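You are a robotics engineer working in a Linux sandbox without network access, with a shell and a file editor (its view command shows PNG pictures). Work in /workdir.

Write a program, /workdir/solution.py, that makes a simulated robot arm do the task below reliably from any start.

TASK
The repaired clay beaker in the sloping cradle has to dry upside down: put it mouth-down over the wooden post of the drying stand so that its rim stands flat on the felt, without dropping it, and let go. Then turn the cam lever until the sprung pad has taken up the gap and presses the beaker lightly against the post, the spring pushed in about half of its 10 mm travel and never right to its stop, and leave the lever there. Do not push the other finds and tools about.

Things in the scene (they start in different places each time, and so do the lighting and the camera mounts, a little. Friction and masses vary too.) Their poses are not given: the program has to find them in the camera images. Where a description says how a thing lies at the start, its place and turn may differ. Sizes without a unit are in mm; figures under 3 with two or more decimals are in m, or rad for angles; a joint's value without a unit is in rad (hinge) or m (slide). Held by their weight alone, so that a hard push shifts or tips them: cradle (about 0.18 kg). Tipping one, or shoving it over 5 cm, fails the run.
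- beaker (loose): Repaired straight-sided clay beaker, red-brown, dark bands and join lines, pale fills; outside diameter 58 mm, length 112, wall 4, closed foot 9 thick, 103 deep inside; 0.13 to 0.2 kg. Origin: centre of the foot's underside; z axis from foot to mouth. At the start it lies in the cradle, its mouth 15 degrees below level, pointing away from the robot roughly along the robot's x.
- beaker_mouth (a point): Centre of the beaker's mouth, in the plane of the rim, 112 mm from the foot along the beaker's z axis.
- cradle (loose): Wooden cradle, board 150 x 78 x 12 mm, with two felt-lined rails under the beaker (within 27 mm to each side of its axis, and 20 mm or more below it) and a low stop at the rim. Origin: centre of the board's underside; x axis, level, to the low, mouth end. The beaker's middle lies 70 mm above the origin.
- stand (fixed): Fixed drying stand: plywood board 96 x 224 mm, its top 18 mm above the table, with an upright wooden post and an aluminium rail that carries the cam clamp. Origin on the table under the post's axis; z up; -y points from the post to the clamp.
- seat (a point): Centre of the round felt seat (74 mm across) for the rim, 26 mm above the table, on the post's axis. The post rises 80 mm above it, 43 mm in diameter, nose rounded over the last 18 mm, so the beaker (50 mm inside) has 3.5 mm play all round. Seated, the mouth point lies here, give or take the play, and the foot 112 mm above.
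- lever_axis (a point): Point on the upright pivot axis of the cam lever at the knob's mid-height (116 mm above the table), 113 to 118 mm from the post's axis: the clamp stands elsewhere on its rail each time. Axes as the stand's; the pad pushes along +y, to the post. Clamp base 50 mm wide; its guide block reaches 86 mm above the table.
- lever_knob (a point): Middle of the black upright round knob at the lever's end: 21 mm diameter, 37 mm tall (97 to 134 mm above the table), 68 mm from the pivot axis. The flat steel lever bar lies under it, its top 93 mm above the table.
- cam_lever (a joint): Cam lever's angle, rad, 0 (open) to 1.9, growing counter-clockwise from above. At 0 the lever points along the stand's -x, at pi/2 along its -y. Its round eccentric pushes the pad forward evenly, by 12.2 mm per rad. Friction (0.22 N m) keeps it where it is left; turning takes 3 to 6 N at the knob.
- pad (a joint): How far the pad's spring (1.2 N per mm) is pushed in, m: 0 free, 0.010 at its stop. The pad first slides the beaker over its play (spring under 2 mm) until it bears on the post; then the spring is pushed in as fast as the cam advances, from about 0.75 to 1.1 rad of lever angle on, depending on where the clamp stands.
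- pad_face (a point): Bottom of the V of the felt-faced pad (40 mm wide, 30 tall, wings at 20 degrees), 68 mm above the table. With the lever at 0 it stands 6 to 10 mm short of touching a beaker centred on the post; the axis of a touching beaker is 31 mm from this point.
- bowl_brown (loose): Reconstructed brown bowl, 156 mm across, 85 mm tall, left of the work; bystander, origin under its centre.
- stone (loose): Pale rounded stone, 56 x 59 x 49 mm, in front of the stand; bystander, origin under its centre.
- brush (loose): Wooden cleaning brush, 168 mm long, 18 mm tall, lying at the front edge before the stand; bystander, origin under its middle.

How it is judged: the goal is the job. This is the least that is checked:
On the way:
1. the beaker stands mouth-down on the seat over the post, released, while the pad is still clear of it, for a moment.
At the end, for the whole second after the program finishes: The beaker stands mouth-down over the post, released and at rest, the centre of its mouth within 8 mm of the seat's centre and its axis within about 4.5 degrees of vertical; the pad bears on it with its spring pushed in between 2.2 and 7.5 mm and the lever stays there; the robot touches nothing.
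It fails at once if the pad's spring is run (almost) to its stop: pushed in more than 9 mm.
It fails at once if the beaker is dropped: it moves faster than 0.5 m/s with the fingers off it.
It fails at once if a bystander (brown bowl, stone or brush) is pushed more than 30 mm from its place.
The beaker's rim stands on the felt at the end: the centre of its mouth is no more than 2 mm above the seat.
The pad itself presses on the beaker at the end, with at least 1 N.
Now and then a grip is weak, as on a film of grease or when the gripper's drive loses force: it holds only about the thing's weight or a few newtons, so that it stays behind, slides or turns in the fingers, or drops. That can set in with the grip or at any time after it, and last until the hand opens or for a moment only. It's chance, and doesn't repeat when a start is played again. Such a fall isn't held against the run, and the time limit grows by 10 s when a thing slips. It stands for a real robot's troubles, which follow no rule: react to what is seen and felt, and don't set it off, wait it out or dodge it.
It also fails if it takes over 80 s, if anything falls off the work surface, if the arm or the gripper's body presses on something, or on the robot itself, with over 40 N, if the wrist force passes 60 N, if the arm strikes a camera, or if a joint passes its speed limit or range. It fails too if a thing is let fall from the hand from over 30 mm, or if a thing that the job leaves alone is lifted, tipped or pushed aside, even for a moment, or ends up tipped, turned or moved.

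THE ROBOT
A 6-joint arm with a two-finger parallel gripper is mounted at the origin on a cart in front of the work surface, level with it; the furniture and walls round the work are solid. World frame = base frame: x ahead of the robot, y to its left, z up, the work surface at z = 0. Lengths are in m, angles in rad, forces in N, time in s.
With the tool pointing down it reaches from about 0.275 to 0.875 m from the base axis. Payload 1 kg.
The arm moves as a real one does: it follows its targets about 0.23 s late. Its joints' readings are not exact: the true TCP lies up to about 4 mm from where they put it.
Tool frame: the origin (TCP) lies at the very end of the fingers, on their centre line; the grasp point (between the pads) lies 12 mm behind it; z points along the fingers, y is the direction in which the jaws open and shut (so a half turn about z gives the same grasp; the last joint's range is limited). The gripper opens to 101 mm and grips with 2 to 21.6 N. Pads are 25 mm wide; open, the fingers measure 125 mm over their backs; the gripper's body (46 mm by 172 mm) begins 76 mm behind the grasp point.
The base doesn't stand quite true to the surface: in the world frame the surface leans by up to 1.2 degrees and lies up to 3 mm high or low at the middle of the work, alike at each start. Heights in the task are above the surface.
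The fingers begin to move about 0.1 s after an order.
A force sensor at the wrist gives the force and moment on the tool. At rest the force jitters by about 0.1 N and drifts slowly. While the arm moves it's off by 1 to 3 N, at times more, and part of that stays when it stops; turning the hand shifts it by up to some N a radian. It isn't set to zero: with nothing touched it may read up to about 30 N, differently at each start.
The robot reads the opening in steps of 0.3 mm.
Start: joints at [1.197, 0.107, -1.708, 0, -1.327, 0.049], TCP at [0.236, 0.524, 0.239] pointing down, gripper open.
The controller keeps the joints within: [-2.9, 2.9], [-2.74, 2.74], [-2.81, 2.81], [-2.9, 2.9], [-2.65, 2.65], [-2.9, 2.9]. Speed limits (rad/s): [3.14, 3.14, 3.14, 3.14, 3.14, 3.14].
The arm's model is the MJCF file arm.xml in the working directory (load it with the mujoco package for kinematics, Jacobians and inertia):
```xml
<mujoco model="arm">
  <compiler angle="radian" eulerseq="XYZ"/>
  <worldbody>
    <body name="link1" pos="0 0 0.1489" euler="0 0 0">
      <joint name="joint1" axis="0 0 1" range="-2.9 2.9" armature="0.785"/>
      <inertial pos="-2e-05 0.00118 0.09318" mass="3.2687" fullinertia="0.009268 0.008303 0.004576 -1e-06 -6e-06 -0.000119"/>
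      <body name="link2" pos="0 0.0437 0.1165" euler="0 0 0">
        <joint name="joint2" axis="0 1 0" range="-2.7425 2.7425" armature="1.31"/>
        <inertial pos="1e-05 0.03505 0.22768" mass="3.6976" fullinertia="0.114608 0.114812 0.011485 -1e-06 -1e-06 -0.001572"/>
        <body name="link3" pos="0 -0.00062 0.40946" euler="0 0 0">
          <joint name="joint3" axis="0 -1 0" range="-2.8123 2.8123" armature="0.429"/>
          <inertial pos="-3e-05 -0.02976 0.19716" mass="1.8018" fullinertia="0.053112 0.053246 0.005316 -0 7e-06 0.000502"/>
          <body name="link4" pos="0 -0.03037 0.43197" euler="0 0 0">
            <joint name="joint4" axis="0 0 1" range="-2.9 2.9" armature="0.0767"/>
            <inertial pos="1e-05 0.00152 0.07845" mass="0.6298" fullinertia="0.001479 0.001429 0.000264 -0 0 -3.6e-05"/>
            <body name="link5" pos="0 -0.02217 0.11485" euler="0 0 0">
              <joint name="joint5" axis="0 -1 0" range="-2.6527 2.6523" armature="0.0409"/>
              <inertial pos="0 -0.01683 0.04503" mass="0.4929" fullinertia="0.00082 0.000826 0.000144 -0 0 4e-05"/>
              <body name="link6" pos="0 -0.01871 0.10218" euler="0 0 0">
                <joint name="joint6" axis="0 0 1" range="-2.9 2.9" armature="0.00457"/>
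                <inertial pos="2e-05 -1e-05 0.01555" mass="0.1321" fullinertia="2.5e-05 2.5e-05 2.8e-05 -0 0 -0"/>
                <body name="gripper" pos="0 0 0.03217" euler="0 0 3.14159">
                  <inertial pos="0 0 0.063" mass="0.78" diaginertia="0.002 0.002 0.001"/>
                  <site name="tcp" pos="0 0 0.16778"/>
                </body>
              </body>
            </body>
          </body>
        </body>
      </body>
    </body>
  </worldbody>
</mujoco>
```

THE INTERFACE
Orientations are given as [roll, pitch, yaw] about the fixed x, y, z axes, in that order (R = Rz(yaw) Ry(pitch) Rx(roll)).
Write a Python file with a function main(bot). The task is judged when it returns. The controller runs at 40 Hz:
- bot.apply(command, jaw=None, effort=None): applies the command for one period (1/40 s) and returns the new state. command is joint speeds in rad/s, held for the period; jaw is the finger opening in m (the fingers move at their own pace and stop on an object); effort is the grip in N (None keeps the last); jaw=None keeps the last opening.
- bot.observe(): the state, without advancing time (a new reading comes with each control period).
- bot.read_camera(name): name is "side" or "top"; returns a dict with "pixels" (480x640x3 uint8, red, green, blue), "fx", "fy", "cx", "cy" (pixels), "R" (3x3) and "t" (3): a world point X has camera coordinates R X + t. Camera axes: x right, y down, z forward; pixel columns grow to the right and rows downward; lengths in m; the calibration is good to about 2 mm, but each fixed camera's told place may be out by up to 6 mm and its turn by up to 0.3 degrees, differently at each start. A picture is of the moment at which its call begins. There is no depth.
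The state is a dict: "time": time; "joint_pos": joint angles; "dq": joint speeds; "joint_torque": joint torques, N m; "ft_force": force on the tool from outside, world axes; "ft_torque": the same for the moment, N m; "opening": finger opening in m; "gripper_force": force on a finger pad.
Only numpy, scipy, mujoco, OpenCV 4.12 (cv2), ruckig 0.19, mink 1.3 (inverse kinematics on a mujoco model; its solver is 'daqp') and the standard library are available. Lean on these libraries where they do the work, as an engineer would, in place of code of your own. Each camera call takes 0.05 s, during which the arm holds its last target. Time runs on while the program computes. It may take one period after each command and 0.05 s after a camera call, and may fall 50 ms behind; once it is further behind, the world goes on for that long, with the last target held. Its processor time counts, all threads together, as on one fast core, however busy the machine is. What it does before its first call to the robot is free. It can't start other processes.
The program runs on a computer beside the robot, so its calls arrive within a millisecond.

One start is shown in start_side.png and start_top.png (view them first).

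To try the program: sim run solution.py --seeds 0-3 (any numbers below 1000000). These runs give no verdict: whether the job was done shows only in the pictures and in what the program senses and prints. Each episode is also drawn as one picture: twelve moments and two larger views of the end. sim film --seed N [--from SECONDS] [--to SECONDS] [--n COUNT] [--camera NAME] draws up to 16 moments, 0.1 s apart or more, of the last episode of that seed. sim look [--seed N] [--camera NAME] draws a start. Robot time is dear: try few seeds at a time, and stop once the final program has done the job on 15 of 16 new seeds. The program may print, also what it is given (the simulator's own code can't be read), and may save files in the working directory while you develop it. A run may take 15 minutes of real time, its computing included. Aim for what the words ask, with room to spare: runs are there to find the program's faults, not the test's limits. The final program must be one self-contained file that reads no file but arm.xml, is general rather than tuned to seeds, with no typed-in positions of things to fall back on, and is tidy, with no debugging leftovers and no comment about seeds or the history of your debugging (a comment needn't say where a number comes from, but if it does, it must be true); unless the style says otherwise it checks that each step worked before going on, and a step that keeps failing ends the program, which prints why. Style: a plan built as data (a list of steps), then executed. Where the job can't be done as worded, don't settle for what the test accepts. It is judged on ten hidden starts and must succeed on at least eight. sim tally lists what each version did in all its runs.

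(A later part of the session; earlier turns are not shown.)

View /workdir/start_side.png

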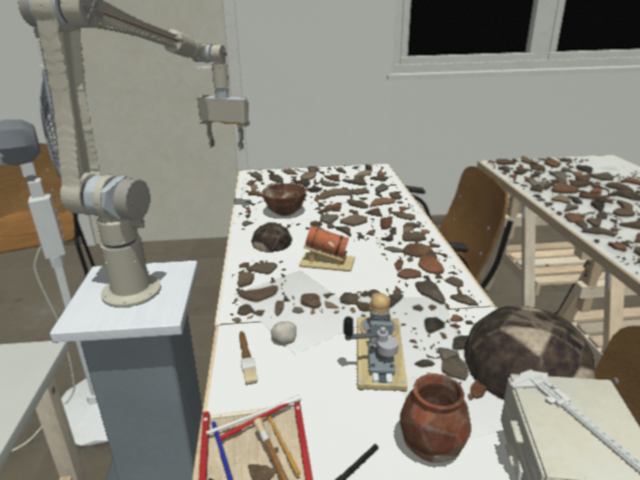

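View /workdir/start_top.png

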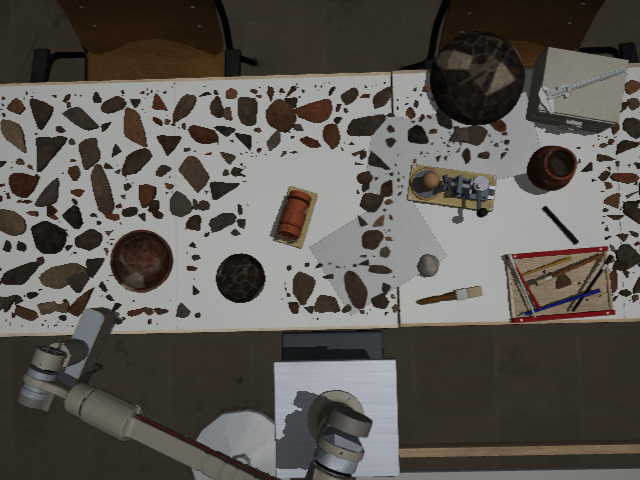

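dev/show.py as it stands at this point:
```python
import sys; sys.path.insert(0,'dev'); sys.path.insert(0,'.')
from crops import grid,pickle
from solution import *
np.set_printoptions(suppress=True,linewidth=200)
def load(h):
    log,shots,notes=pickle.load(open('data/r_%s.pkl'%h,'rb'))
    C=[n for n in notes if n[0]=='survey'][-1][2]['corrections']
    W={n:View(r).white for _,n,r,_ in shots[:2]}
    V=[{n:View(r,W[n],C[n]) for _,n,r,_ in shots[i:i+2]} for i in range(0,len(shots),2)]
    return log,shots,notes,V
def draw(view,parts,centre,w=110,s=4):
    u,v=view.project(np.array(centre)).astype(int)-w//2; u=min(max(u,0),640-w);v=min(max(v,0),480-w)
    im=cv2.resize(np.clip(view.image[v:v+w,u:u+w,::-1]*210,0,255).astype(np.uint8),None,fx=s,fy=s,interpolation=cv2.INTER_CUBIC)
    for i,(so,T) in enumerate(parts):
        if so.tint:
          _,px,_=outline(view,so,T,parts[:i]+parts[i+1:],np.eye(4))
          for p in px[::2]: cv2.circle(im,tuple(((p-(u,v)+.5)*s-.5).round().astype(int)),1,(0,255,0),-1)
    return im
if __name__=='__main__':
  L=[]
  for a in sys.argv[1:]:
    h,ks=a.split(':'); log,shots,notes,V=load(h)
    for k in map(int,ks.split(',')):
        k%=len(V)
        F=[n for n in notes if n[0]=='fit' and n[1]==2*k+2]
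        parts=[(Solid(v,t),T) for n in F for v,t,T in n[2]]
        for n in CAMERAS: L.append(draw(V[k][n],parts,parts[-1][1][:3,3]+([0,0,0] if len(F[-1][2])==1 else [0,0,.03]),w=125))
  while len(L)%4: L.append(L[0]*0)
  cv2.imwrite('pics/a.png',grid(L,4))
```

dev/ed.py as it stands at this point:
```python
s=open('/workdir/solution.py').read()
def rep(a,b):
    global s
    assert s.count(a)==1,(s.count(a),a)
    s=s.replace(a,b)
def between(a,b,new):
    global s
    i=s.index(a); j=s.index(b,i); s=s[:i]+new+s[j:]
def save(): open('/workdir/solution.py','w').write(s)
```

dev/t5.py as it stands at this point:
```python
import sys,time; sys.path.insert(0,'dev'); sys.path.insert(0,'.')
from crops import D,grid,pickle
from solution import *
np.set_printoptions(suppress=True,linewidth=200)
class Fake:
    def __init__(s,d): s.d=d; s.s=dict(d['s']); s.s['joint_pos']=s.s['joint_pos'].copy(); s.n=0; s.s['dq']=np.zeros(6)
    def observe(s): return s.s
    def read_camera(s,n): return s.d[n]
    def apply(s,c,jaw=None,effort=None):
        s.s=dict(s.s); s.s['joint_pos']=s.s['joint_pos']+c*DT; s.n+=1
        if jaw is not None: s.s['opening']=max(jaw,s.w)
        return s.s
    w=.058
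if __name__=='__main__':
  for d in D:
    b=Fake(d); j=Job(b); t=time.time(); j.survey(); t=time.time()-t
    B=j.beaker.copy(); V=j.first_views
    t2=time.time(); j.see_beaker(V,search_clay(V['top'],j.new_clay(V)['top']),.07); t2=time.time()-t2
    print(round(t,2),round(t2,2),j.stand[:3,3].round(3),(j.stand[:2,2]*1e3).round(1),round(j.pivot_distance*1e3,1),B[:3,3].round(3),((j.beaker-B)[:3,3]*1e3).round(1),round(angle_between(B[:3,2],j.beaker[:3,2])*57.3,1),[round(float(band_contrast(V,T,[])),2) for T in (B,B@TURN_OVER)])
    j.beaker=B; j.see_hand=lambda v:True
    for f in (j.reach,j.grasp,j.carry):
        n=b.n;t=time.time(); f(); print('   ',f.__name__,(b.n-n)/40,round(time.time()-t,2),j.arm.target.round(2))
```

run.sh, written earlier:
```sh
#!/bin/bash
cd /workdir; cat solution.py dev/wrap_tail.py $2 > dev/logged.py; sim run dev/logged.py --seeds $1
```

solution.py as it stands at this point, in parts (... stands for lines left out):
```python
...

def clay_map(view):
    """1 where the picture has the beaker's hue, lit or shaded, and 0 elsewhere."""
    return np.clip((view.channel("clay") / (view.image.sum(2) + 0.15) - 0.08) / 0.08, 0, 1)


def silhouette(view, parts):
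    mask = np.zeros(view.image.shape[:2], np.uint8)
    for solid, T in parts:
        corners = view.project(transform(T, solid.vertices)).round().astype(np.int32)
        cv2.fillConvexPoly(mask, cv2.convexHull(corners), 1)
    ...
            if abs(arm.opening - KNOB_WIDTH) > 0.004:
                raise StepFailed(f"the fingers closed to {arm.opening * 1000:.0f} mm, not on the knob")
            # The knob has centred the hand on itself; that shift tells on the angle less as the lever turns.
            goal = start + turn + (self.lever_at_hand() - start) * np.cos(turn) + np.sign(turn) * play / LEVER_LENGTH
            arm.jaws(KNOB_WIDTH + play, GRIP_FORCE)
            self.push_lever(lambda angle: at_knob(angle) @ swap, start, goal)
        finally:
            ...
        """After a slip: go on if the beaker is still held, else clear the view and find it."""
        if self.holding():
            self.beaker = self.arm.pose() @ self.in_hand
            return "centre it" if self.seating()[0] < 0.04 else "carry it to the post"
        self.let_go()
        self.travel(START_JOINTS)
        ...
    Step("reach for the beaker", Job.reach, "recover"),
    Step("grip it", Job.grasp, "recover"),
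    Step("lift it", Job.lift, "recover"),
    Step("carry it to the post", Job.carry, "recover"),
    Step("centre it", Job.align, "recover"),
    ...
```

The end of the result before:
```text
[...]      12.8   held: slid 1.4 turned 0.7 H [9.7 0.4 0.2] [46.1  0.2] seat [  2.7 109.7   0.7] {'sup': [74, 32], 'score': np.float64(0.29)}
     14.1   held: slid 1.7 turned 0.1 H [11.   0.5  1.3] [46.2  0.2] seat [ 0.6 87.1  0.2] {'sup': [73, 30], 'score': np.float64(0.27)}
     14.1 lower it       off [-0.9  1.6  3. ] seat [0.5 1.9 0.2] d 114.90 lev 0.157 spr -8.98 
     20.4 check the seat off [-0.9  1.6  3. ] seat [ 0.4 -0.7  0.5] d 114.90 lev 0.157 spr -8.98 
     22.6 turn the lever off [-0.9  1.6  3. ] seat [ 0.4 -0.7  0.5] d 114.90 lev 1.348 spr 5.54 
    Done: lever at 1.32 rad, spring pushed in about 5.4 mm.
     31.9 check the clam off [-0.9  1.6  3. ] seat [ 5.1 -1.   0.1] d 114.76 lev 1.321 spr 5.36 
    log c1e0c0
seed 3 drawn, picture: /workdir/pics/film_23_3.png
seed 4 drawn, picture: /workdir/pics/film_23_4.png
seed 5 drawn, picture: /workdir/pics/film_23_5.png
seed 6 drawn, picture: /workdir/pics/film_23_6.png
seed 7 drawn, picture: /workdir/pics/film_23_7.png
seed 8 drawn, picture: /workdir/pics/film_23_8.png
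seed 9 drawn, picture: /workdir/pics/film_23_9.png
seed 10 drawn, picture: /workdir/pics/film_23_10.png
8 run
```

```bash
cd /workdir; cat > dev/t8.py <<'E'
from show import *
L=[]
for h in sys.argv[1:]:
    log,shots,notes,V=load(h)
    F=[n for n in notes if n[0]=='fit' and n[1]==8]; B=F[-1][2][0][2]
    parts=[(Solid(v,t),T) for v,t,T in F[0][2]]
    for n in CAMERAS:
        v=V[3][n]; c=B[:3,3]+[0,-.02,.02]; L.append(draw(v,parts,c,w=125,s=3))
        px=v.project(B[:3,3]-[0,0,.02]).astype(int); print(h,n,v.image[px[1],px[0]].round(2),np.percentile(v.image.reshape(-1,3),.5,axis=0).round(2))
        v.image=np.dstack([clay_map(v)]*3); L.append(draw(v,[],c,w=125,s=3))
cv2.imwrite('pics/a.png',grid(L,4))
E
python dev/t8.py 62d16a 44f4dc 05b21c a91458 a8397c
```

View /workdir/pics/a.png

```text
62d16a top [0.85 0.42 0.25] [0.05 0.04 0.03]
62d16a side [0.37 0.29 0.26] [0.07 0.07 0.06]
44f4dc top [0.97 0.48 0.28] [0.04 0.03 0.03]
44f4dc side [0.44 0.33 0.28] [0.04 0.04 0.04]
05b21c top [0.99 0.51 0.27] [0.05 0.04 0.03]
05b21c side [0.49 0.36 0.31] [0.05 0.05 0.05]
a91458 top [0.78 0.37 0.22] [0.05 0.04 0.03]
a91458 side [0.46 0.33 0.28] [0.07 0.07 0.07]
a8397c top [1.   0.55 0.37] [0.08 0.07 0.03]
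a8397c side [0.5  0.31 0.23] [0.04 0.04 0.04]
```

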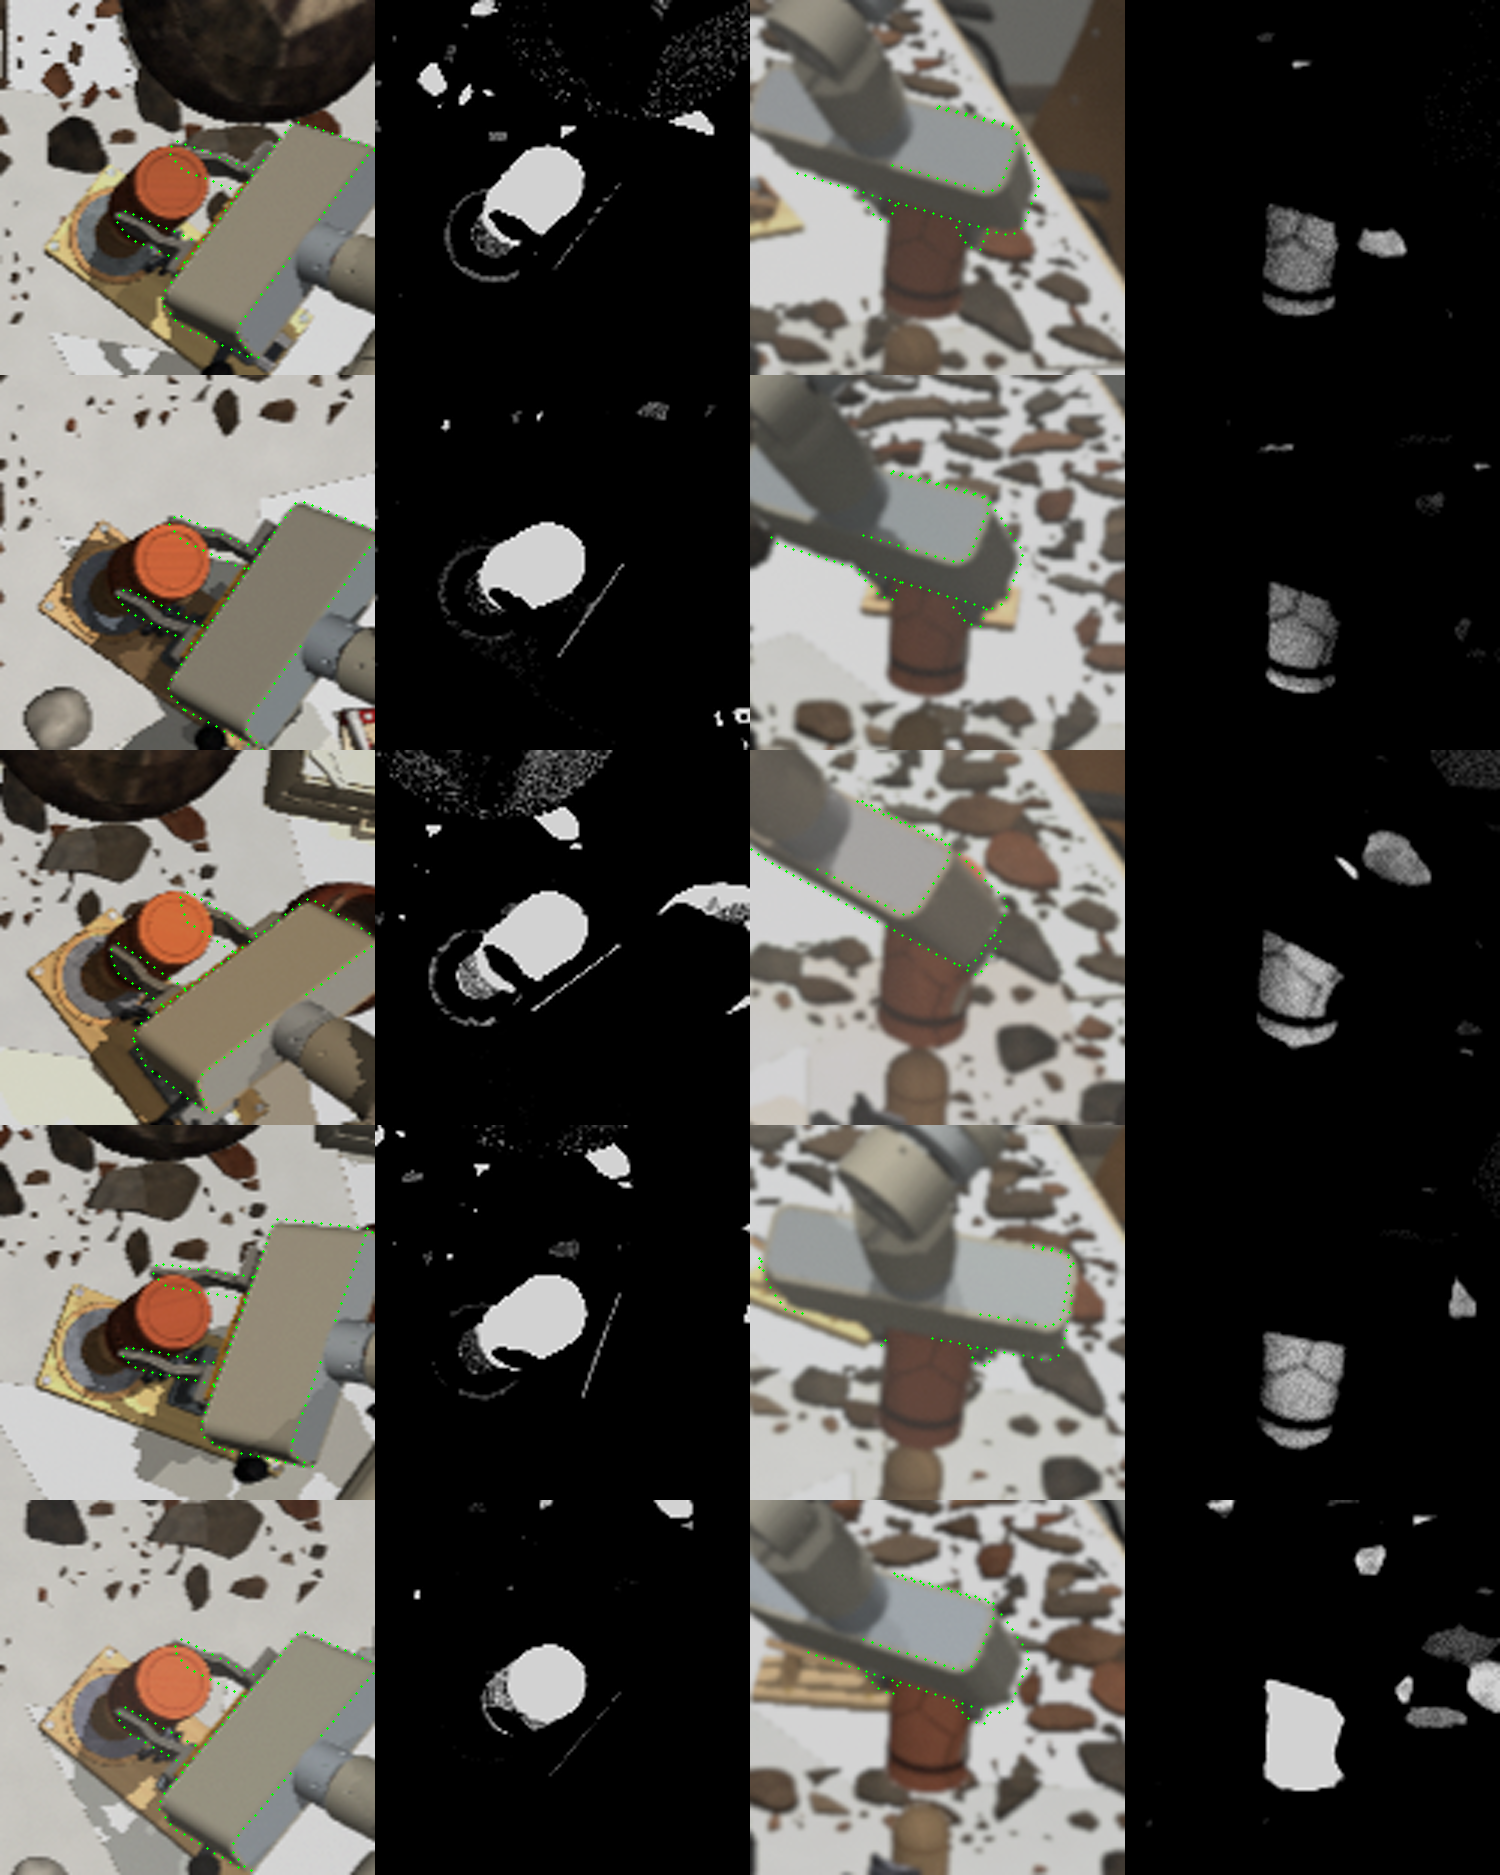

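```bash
cd /workdir/dev; python - <<'E'
from ed import *
between('    return np.clip((view.channel("clay") / ','\n\ndef silhouette','''    red, green, blue = cv2.split(cv2.GaussianBlur(view.image, (0, 0), 0.7))
    hue, depth = (red - green) / (abs(red - blue) + 0.002), (red - green) / (red + green + blue + 0.15)
    return np.clip((hue - 0.54) / 0.1, 0, 1) * np.clip((depth - 0.035) / 0.03, 0, 1)
''')
rep('''            goal = start + turn + (self.lever_at_hand() - start) * np.cos(turn) + np.sign(turn) * play / LEVER_LENGTH
''','''            goal = start + turn + (self.lever_at_hand() - start) * np.cos(turn)
''')
save()
E
cd ..; python dev/t8.py 62d16a 44f4dc 05b21c a91458 a8397c >/dev/null; export OMP_NUM_THREADS=1; python dev/t5.py | grep -v '^   '
cat > dev/hook_drop.py <<'E'
def hook(spy):
    k=int(abs(spy.b.observe()['ft_force'][0])*1000)
    step,when=[('lift it',14),('carry it to the post',20),('carry it to the post',65),('carry it to the post',85),('carry it to the post',105),('centre it',10),('lower it',30)][PICK(k)]
    a0=spy.apply; st={'n':0}
    print('INJECT',step,when)
    def apply(c,**kw):
        if spy.step==step or st['n']>=when: st['n']+=1
        if st['n']==when: kw=dict(jaw=.064); print('opened at',spy.b.observe()['time'])
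        if st['n']==when+14: kw=dict(jaw=0.)
        return a0(c,**kw)
    spy.apply=apply
E
for i in 0 2 3 5; do (cat dev/hook_drop.py; echo "PICK=lambda k:$i") > dev/h.py; dev/run.sh $((20+i)) dev/h.py; done
```

View /workdir/pics/a.png

```text
0.57 0.17 [ 0.616 -0.315  0.003] [3.3 9.7] 114.0 [0.609 0.084 0.069] [0.1 0.1 0. ] 1.0 [0.41, 0.22]
0.59 0.16 [ 0.578 -0.263  0.003] [ 4.2 11.2] 115.7 [0.56  0.105 0.069] [ 0.1  0.1 -0.2] 0.1 [0.6, 0.35]
0.52 0.16 [ 0.615 -0.267  0.003] [0.1 9.9] 115.7 [0.542 0.077 0.07 ] [ 0.   0.1 -0.1] 0.1 [0.54, 0.28]
0.54 0.16 [ 0.617 -0.276  0.004] [ 5.  17.3] 115.8 [0.58  0.094 0.068] [ 0.1  0.1 -0.5] 0.8 [0.54, 0.3]
0.53 0.16 [ 0.585 -0.323  0.002] [0.7 7.2] 115.2 [0.573 0.038 0.07 ] [ 0.1 -0.  -0.2] 0.1 [0.34, 0.23]
0.51 0.16 [ 0.63  -0.342  0.005] [-2.5 12.2] 115.2 [0.558 0.026 0.07 ] [-0. -0.  0.] 0.6 [0.56, 0.3]
0.53 0.16 [ 0.561 -0.288  0.006] [-1.9 17.7] 117.5 [0.543 0.071 0.069] [-0.1  0.1 -0. ] 0.3 [0.46, 0.25]
0.51 0.16 [ 0.52  -0.255  0.004] [ 0.9 13.5] 116.4 [0.592 0.112 0.069] [-0.   0.  -0.1] 0.1 [0.42, 0.17]
seed 20: ran (50.54 s, 1.72 s of it while the program computed)
  peaks (forces smoothed over 0.04 s; joint_speed as a share of its limit): {'wrist_N': 7.67, 'joint_speed': 0.45}
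  printed:
    INJECT lift it 14
      0.0 survey         off [0. 0. 0.] seat [394.3  29.5  75. ] d 117.07 lev -0.011 spr -13.20 [ 3. 18.]
            hand True [-3.2 -9.6  1.2] [89, 75, 41]
    opened at 5.8083
    'lift it' failed: the beaker slipped in the fingers.
      9.6 recover        off [-3.2 -9.6  1.2] seat [394.   29.1  75.4] d 117.07 lev -0.011 spr -13.20 
            hand True [-3.2 -9.8  1.4] [89, 72, 42]
     19.7   held: slid 1.4 turned 1.8 H [11.1  0.7  0.9] [43.1 -0. ] seat [393.   47.7  73.5] {'sup': [64, 5], 'score': np.float64(0.67)}
            hand True [ -1.7 -11.1   2.4] [100, 96, 32]
     24.8   held: slid 2.6 turned 3.1 H [ 9.5  0.6 -1.1] [46.2  0.2] seat [  3.5 113.3   3.1] {'sup': [73, 37], 'score': np.float64(0.48)}
     26.2   held: slid 2.9 turned 0.7 H [11.4 -0.4  0.9] [45.5  0.1] seat [ 1.7 86.   0.7] {'sup': [53, 34], 'score': np.float64(0.45)}
     27.1   held: slid 0.8 turned 0.6 H [11.9  0.1  0.6] [46.1  0.2] seat [ 1.3 87.9  0.5] {'sup': [60, 34], 'score': np.float64(0.45)}
     28.0   held: slid 0.7 turned 0.7 H [11.9  0.3 -0.1] [46.8  0.2] seat [ 1.1 88.9  0.7] {'sup': [57, 33], 'score': np.float64(0.45)}
     28.0 lower it       off [ -1.7 -11.1   2.4] seat [ 0.6 -0.7  0.5] d 117.07 lev -0.011 spr -13.20 
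     34.8 check the seat off [ -1.7 -11.1   2.4] seat [ 5.1 -0.5  2.2] d 117.07 lev -0.011 spr -13.20 
     36.9 turn the lever off [ -1.7 -11.1   2.4] seat [ 5.1 -0.5  2.2] d 117.07 lev 1.488 spr 5.08 
    Done: lever at 1.53 rad, spring pushed in about 5.7 mm.
     47.3 check the clam off [ -1.7 -11.1   2.4] seat [ 5.7 -0.4  1. ] d 116.94 lev 1.530 spr 5.72 
    log ac6f15
seed 20 drawn, picture: /workdir/pics/film_24_20.png
1 run
seed 22: ran (49.22 s, 1.52 s of it while the program computed)
  peaks (forces smoothed over 0.04 s; joint_speed as a share of its limit): {'wrist_N': 7.53, 'joint_speed': 0.45}
  printed:
    INJECT carry it to the post 65
      0.0 survey         off [0. 0. 0.] seat [389.6  29.5  75. ] d 115.02 lev 0.041 spr -10.52 [-2.  9.]
            hand True [-3.6 -1.9  5. ] [90, 94, 52]
      6.7   held: slid 1.9 turned 1.3 H [12.   0.1 -1.6] [43.6  0. ] seat [389.1  51.1  73.6] {'sup': [81, 0], 'score': np.float64(0.55)}
    opened at 8.3083
    'carry it to the post' failed: the beaker has left the fingers.
     10.4 recover        off [-3.6 -1.9  5. ] seat [390.6  29.2  74.6] d 115.02 lev 0.041 spr -10.52 
            hand True [-3.3 -1.9  4.9] [89, 92, 49]
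     21.8   held: slid 1.5 turned 0.5 H [11.3  0.2 -1.7] [44.4  0. ] seat [390.   51.4  74. ] {'sup': [80, 2], 'score': np.float64(0.55)}
            hand True [-3.5 -3.9  2.3] [120, 85, 16]
     25.8   held: slid 3.2 turned 0.9 H [9.8 0.1 1.1] [45.2  0.4] seat [  1.  106.4   0.9] {'sup': [78, 39], 'score': np.float64(0.39)}
     27.0   held: slid 0.4 turned 0.3 H [9.9 0.4 0.9] [45.   0.2] seat [ 0.3 88.8  0.3] {'sup': [87, 32], 'score': np.float64(0.37)}
     27.0 lower it       off [-3.5 -3.9  2.3] seat [0.7 0.9 0.5] d 115.02 lev 0.041 spr -10.52 
     33.5 check the seat off [-3.5 -3.9  2.3] seat [ 0.7 -1.   0.9] d 115.02 lev 0.041 spr -10.52 
     35.6 turn the lever off [-3.5 -3.9  2.3] seat [ 0.7 -1.   0.9] d 115.02 lev 1.324 spr 5.13 
    Done: lever at 1.32 rad, spring pushed in about 5.1 mm.
     45.8 check the clam off [-3.5 -3.9  2.3] seat [ 3.8 -0.8  0.6] d 115.01 lev 1.318 spr 5.07 
    log 91aa08
seed 22 drawn, picture: /workdir/pics/film_25_22.png
1 run
seed 23: ran (28.67 s, 1.44 s of it while the program computed)
  peaks (forces smoothed over 0.04 s; joint_speed as a share of its limit): {'wrist_N': 2.78, 'joint_speed': 0.45}
  printed:
    INJECT carry it to the post 85
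      0.0 survey         off [0. 0. 0.] seat [451.   29.5  75. ] d 116.58 lev 0.063 spr -11.82 [ 0. 11.]
            hand True [-2.7 -4.   3.9] [78, 82, 50]
      6.5   held: slid 2.2 turned 0.5 H [11.3  0.4 -2.3] [44.4  0. ] seat [450.2  52.1  74.4] {'sup': [74, 3], 'score': np.float64(0.63)}
    opened at 8.7
    'carry it to the post' failed: the beaker has left the fingers.
     12.3 recover        off [-2.7 -4.   3.9] seat [511.5   5.8  90. ] d 116.58 lev 0.063 spr -11.82 
    'reach for the beaker' failed: the beaker lies where the hand cannot grip it.
     17.7 recover        off [-2.7 -4.   3.9] seat [511.5   5.4  89.9] d 116.58 lev 0.063 spr -11.82 
    'reach for the beaker' failed: the beaker lies where the hand cannot grip it.
     20.9 recover        off [-2.7 -4.   3.9] seat [511.4   6.1  90.2] d 116.58 lev 0.063 spr -11.82 
    'reach for the beaker' failed: the beaker lies where the hand cannot grip it.
     24.1 recover        off [-2.7 -4.   3.9] seat [511.4   5.7  90.1] d 116.58 lev 0.063 spr -11.82 
    Giving up at 'reach for the beaker': the beaker lies where the hand cannot grip it.
    log 8fcb4e
seed 23 drawn, picture: /workdir/pics/film_26_23.png
1 run
seed 25: ran (31.82 s, 1.3 s of it while the program computed)
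  peaks (forces smoothed over 0.04 s; joint_speed as a share of its limit): {'wrist_N': 6.59, 'joint_speed': 0.45}
  printed:
    INJECT centre it 10
      0.0 survey         off [0. 0. 0.] seat [305.8  29.5  75. ] d 115.51 lev 0.034 spr -11.09 [-3. 13.]
            hand True [-3.7 -0.1  2.1] [69, 89, 47]
      6.8   held: slid 2.1 turned 1.0 H [10.   0.4  1.6] [45.9  0. ] seat [305.2  49.7  75.9] {'sup': [89, 0], 'score': np.float64(0.59)}
            hand True [-3.4 -0.9  2.3] [100, 74, 31]
     11.9   held: slid 1.7 turned 0.5 H [ 9.8 -0.3  3.1] [45.4  0.2] seat [  2.  109.3   0.4] {'sup': [72, 26], 'score': np.float64(0.46)}
    opened at 12.15
    'centre it' failed: the beaker has left the fingers.
     13.1 recover        off [-3.4 -0.9  2.3] seat [ 2.6 -1.4  0.4] d 115.51 lev 0.034 spr -11.09 
     18.6 turn the lever off [-3.4 -0.9  2.3] seat [ 2.6 -1.4  0.4] d 115.51 lev 1.361 spr 5.10 
    Done: lever at 1.36 rad, spring pushed in about 5.2 mm.
     28.6 check the clam off [-3.4 -0.9  2.3] seat [ 3.2 -2.1  1. ] d 115.44 lev 1.361 spr 5.17 
    log 7dfbc3
seed 25 drawn, picture: /workdir/pics/film_27_25.png
1 run
```

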